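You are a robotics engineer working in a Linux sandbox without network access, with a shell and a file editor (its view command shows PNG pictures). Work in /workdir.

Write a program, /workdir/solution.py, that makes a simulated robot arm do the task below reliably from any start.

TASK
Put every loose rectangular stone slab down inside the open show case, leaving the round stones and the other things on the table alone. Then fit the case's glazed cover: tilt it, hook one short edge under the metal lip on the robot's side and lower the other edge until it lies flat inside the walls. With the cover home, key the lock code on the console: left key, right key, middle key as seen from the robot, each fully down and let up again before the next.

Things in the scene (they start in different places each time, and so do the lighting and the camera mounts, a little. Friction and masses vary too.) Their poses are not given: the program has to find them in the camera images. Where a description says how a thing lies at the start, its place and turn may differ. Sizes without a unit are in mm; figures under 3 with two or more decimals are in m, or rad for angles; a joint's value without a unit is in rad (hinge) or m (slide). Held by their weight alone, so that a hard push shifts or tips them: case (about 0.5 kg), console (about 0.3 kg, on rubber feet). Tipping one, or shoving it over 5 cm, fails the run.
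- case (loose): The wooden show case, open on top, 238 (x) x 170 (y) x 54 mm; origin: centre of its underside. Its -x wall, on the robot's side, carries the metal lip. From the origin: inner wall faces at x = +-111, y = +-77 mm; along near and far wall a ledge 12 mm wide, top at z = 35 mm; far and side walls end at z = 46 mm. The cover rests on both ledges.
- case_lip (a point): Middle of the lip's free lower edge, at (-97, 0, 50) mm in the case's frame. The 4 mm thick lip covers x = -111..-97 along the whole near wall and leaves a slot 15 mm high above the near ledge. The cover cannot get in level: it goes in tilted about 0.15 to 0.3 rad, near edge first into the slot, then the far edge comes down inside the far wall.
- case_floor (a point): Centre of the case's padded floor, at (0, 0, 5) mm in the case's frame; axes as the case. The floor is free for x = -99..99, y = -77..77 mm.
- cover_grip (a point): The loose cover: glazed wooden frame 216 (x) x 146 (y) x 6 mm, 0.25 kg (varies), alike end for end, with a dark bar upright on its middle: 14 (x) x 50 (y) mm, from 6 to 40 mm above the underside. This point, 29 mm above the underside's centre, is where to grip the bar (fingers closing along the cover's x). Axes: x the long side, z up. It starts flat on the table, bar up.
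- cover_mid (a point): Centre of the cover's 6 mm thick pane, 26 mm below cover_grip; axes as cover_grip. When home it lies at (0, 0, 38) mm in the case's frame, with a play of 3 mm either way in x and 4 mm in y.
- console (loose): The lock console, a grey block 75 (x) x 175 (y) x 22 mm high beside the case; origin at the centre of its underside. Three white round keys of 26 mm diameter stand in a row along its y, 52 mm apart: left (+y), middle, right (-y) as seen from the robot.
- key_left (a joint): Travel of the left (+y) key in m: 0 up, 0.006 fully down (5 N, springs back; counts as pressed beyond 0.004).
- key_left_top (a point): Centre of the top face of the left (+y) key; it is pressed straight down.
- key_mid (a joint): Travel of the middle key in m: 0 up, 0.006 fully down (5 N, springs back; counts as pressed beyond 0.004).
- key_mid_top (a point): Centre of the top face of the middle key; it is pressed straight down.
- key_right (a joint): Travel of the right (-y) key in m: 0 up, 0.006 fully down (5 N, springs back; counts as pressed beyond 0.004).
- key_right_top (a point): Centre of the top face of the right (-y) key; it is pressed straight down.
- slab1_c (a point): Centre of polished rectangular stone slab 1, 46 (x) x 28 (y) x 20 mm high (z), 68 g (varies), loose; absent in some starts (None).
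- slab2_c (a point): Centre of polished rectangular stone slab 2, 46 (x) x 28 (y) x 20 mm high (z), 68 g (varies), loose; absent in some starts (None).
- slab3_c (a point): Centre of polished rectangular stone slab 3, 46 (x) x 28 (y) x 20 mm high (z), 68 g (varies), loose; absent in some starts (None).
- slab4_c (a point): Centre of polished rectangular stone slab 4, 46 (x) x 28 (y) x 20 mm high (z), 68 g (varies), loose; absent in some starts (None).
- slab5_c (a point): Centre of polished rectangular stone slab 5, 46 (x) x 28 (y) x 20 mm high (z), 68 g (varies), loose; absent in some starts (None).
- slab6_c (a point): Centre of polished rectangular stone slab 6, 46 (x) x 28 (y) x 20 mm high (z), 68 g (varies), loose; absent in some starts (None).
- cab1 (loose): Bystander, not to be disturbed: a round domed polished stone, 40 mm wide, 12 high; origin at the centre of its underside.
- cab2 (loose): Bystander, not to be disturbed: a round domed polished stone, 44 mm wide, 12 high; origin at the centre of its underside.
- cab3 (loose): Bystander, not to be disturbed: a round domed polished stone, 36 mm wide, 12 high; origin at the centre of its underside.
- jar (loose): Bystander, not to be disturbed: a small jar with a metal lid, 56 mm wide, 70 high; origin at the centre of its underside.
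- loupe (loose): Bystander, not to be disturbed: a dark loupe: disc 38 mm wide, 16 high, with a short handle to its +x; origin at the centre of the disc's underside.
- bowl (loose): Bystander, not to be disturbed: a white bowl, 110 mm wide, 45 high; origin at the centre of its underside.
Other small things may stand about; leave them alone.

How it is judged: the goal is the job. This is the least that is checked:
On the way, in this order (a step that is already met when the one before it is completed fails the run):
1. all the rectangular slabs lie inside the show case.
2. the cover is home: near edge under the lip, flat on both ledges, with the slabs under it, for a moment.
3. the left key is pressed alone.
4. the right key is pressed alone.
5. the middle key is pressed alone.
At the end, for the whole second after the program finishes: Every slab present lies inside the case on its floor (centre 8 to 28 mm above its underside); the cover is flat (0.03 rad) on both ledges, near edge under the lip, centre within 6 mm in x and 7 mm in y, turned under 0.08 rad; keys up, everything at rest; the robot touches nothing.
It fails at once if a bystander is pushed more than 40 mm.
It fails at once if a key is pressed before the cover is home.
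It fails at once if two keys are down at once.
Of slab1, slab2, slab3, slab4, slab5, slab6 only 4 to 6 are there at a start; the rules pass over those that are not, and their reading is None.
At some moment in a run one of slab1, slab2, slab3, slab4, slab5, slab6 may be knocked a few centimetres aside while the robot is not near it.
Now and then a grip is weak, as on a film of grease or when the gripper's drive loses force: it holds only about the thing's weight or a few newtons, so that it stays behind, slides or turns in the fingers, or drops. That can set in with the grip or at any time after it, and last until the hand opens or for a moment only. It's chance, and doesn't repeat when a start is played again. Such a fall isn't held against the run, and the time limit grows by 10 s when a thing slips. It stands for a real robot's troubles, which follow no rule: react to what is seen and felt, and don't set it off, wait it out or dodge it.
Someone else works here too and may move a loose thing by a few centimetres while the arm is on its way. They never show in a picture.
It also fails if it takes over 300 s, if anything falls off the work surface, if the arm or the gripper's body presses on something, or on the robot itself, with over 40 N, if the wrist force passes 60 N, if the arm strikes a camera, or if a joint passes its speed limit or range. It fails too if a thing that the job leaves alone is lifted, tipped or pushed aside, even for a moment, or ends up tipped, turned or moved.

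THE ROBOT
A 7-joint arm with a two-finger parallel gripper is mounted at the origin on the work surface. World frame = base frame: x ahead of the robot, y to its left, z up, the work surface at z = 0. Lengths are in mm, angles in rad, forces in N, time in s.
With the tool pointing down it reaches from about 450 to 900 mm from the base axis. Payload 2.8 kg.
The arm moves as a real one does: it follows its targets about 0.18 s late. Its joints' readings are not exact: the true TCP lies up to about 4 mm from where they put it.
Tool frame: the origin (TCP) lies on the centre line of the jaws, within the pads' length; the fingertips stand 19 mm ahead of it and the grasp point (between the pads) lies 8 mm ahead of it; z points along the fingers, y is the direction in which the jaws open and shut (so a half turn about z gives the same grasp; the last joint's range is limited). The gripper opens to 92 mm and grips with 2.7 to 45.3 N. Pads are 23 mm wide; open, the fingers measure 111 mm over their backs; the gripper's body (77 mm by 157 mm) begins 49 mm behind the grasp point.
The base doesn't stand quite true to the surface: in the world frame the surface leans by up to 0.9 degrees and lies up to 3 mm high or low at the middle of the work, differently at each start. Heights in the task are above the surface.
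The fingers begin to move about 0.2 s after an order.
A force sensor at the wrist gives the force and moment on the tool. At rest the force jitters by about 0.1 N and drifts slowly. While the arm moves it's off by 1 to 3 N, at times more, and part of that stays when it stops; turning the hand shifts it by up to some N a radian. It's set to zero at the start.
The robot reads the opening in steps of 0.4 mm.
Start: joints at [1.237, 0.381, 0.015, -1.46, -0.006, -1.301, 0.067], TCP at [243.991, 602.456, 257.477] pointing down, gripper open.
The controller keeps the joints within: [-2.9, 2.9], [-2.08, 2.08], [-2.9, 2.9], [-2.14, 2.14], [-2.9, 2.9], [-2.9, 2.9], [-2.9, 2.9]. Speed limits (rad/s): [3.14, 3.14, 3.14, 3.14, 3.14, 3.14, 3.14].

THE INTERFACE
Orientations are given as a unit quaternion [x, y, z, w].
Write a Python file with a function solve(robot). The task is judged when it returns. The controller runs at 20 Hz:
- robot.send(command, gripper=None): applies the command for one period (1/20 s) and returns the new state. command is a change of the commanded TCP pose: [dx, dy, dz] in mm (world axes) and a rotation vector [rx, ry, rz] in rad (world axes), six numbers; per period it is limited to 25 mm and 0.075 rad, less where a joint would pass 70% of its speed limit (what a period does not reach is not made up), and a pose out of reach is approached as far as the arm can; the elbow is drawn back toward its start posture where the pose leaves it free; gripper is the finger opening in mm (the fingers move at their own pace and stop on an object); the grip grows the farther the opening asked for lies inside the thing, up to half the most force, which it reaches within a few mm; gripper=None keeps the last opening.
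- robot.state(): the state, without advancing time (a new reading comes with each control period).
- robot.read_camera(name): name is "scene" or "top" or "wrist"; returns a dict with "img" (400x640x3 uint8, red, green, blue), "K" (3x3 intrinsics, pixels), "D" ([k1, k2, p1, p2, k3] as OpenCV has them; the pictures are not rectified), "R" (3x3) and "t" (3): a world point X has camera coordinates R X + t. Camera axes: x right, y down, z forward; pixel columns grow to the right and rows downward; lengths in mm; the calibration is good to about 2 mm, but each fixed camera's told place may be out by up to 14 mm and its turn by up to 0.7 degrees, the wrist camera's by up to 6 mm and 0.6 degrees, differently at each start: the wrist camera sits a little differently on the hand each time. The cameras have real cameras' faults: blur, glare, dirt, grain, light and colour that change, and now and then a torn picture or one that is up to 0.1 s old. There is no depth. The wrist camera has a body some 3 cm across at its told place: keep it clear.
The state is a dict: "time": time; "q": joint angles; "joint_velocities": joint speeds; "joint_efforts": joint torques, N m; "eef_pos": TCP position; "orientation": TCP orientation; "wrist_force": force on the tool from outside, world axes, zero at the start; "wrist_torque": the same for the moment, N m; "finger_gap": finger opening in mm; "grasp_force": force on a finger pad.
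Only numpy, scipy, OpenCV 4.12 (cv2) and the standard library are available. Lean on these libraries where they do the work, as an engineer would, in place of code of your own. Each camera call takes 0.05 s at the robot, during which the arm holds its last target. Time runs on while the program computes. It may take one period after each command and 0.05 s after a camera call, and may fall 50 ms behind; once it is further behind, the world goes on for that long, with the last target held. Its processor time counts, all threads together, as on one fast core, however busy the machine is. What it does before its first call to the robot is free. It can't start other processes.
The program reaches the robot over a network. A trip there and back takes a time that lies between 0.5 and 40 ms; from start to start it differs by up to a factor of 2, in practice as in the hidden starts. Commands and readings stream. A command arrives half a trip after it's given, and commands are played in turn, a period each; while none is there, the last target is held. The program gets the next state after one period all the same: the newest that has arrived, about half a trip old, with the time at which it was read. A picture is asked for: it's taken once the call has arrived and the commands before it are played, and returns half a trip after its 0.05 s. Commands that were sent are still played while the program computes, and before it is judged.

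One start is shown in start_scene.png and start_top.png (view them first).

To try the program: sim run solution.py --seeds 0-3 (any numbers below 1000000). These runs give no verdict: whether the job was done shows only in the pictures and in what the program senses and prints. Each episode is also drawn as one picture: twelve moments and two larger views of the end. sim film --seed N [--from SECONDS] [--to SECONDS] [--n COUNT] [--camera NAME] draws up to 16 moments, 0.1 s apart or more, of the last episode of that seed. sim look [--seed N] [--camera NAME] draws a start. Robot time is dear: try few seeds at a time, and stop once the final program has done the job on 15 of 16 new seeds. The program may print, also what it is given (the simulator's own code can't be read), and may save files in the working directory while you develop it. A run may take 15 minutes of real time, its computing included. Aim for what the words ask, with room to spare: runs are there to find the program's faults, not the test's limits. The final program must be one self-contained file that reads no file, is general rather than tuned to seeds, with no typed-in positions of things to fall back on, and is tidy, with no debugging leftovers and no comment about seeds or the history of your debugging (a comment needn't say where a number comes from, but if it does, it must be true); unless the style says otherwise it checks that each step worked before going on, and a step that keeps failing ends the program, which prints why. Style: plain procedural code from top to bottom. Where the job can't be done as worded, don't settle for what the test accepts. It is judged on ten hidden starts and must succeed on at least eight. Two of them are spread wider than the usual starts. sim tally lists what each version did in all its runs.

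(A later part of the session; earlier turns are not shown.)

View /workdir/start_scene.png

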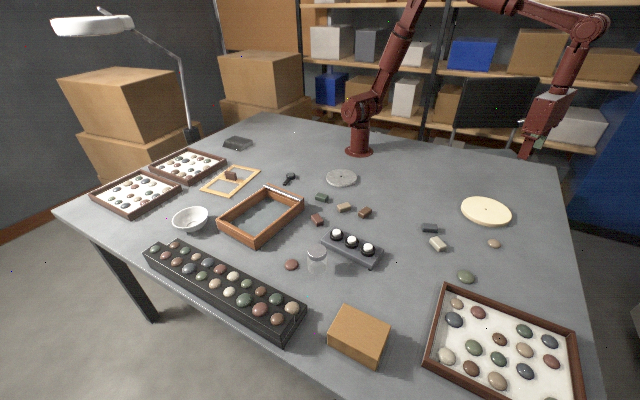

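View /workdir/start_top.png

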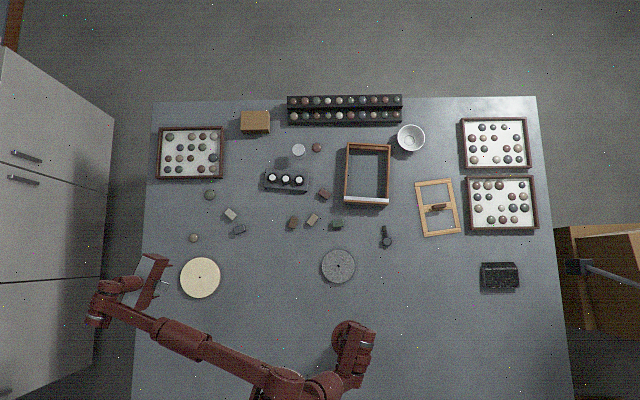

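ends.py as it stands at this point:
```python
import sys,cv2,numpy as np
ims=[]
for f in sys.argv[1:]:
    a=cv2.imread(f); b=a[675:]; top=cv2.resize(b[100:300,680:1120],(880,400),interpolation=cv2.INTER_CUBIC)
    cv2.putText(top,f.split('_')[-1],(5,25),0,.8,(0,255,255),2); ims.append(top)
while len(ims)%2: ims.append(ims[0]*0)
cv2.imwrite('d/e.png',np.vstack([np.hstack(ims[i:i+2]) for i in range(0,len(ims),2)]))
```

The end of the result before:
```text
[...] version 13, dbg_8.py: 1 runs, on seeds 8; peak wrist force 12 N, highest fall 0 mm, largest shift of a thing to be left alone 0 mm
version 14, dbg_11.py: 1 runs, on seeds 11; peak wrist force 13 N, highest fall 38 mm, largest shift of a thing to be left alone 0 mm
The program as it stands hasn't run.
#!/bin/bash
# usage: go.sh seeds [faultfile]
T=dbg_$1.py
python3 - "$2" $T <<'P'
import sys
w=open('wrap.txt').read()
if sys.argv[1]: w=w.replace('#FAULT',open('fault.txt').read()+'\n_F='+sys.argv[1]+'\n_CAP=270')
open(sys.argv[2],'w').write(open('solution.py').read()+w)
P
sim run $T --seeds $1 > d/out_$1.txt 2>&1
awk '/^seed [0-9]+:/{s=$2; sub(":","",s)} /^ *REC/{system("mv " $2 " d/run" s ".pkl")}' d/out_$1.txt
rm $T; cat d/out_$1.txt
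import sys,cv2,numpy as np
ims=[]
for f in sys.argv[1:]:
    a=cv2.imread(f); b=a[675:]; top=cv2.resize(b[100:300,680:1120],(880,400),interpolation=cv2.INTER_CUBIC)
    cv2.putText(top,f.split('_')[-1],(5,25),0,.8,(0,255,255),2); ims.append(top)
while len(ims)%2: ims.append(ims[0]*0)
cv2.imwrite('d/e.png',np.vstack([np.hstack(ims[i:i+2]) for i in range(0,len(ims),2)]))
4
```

```bash
cd /workdir && time sim run solution.py --seeds 100-103 2>&1 | tee d/final_100.txt
```

```text
seed 100: ran (138.06 s, 3.13 s of it while the program computed)
  peaks (forces smoothed over 0.04 s; joint_speed as a share of its limit): {'wrist_N': 13.09, 'joint_speed': 0.37}; upsets: ['slab6 knocked at 8.7 s']
  printed:
      27.4 s  wrist camera calibrated, 4.7 mm from its told place
      32.4 s  5 things look like slabs
      43.0 s  1 in the case
      55.3 s  2 in the case
      57.7 s  no slab there on a closer look
      68.4 s  3 in the case
      79.6 s  4 in the case
      93.7 s  another sweep shows 0 more that may be slabs
     120.6 s  the cover is home
     126.0 s  left key pressed
     130.7 s  right key pressed
     135.9 s  middle key pressed
     135.9 s  done
seed 101: ran (144.15 s, 3.39 s of it while the program computed)
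  peaks (forces smoothed over 0.04 s; joint_speed as a share of its limit): {'wrist_N': 12.49, 'joint_speed': 0.59}; upsets: ['slab2 knocked at 32.5 s']
  printed:
      29.3 s  wrist camera calibrated, 3.7 mm from its told place
      34.6 s  5 things look like slabs
      37.0 s  no slab there on a closer look
      47.3 s  1 in the case
      58.3 s  2 in the case
      70.5 s  3 in the case
      81.9 s  4 in the case
      96.9 s  another sweep shows 1 more that may be slabs
      99.5 s  no slab there on a closer look
     127.3 s  the cover is home
     132.6 s  left key pressed
     137.3 s  right key pressed
     141.9 s  middle key pressed
     141.9 s  done
seed 102: ran (147.23 s, 2.73 s of it while the program computed)
  peaks (forces smoothed over 0.04 s; joint_speed as a share of its limit): {'wrist_N': 11.08, 'joint_speed': 0.45}; upsets: ['slab4 knocked at 11.6 s', 'case was moved 26 mm at 15.9 s']
  printed:
      34.6 s  wrist camera calibrated, 5.7 mm from its told place
      39.6 s  4 things look like slabs
      50.8 s  1 in the case
      64.4 s  2 in the case
      77.5 s  3 in the case
      90.0 s  4 in the case
     103.6 s  another sweep shows 0 more that may be slabs
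     130.4 s  the cover is home
     135.6 s  left key pressed
     140.5 s  right key pressed
     145.0 s  middle key pressed
     145.0 s  done
seed 103: ran (150.57 s, 2.93 s of it while the program computed)
  peaks (forces smoothed over 0.04 s; joint_speed as a share of its limit): {'wrist_N': 11.56, 'joint_speed': 0.54}; upsets: ['slab5 knocked at 25.0 s', 'slab1 was moved 18 mm at 30.0 s']
  printed:
      27.0 s  wrist camera calibrated, 3.7 mm from its told place
      31.4 s  5 things look like slabs
      43.8 s  1 in the case
      56.4 s  2 in the case
      67.7 s  3 in the case
      80.0 s  4 in the case
      93.2 s  5 in the case
     106.3 s  another sweep shows 0 more that may be slabs
     133.8 s  the cover is home
     139.2 s  left key pressed
     143.9 s  right key pressed
     148.4 s  middle key pressed
     148.4 s  done
seed 100 drawn, picture: /workdir/pics/film_29_100.png
seed 101 drawn, picture: /workdir/pics/film_29_101.png
seed 102 drawn, picture: /workdir/pics/film_29_102.png
seed 103 drawn, picture: /workdir/pics/film_29_103.png
4 run

real	10m39.490s
user	0m0.123s
sys	0m0.060s
```

```bash
cd /workdir && python3 ends.py pics/film_29_10[0-3].png; sim tally | tail -2
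```

View /workdir/d/e.png

View /workdir/pics/film_29_100.png

```text
version 14, dbg_11.py: 1 runs, on seeds 11; peak wrist force 13 N, highest fall 38 mm, largest shift of a thing to be left alone 0 mm
version 15, solution.py as it stands: 4 runs, on seeds 100-103; peak wrist force 13 N, highest fall 0 mm, largest shift of a thing to be left alone 0 mm
```

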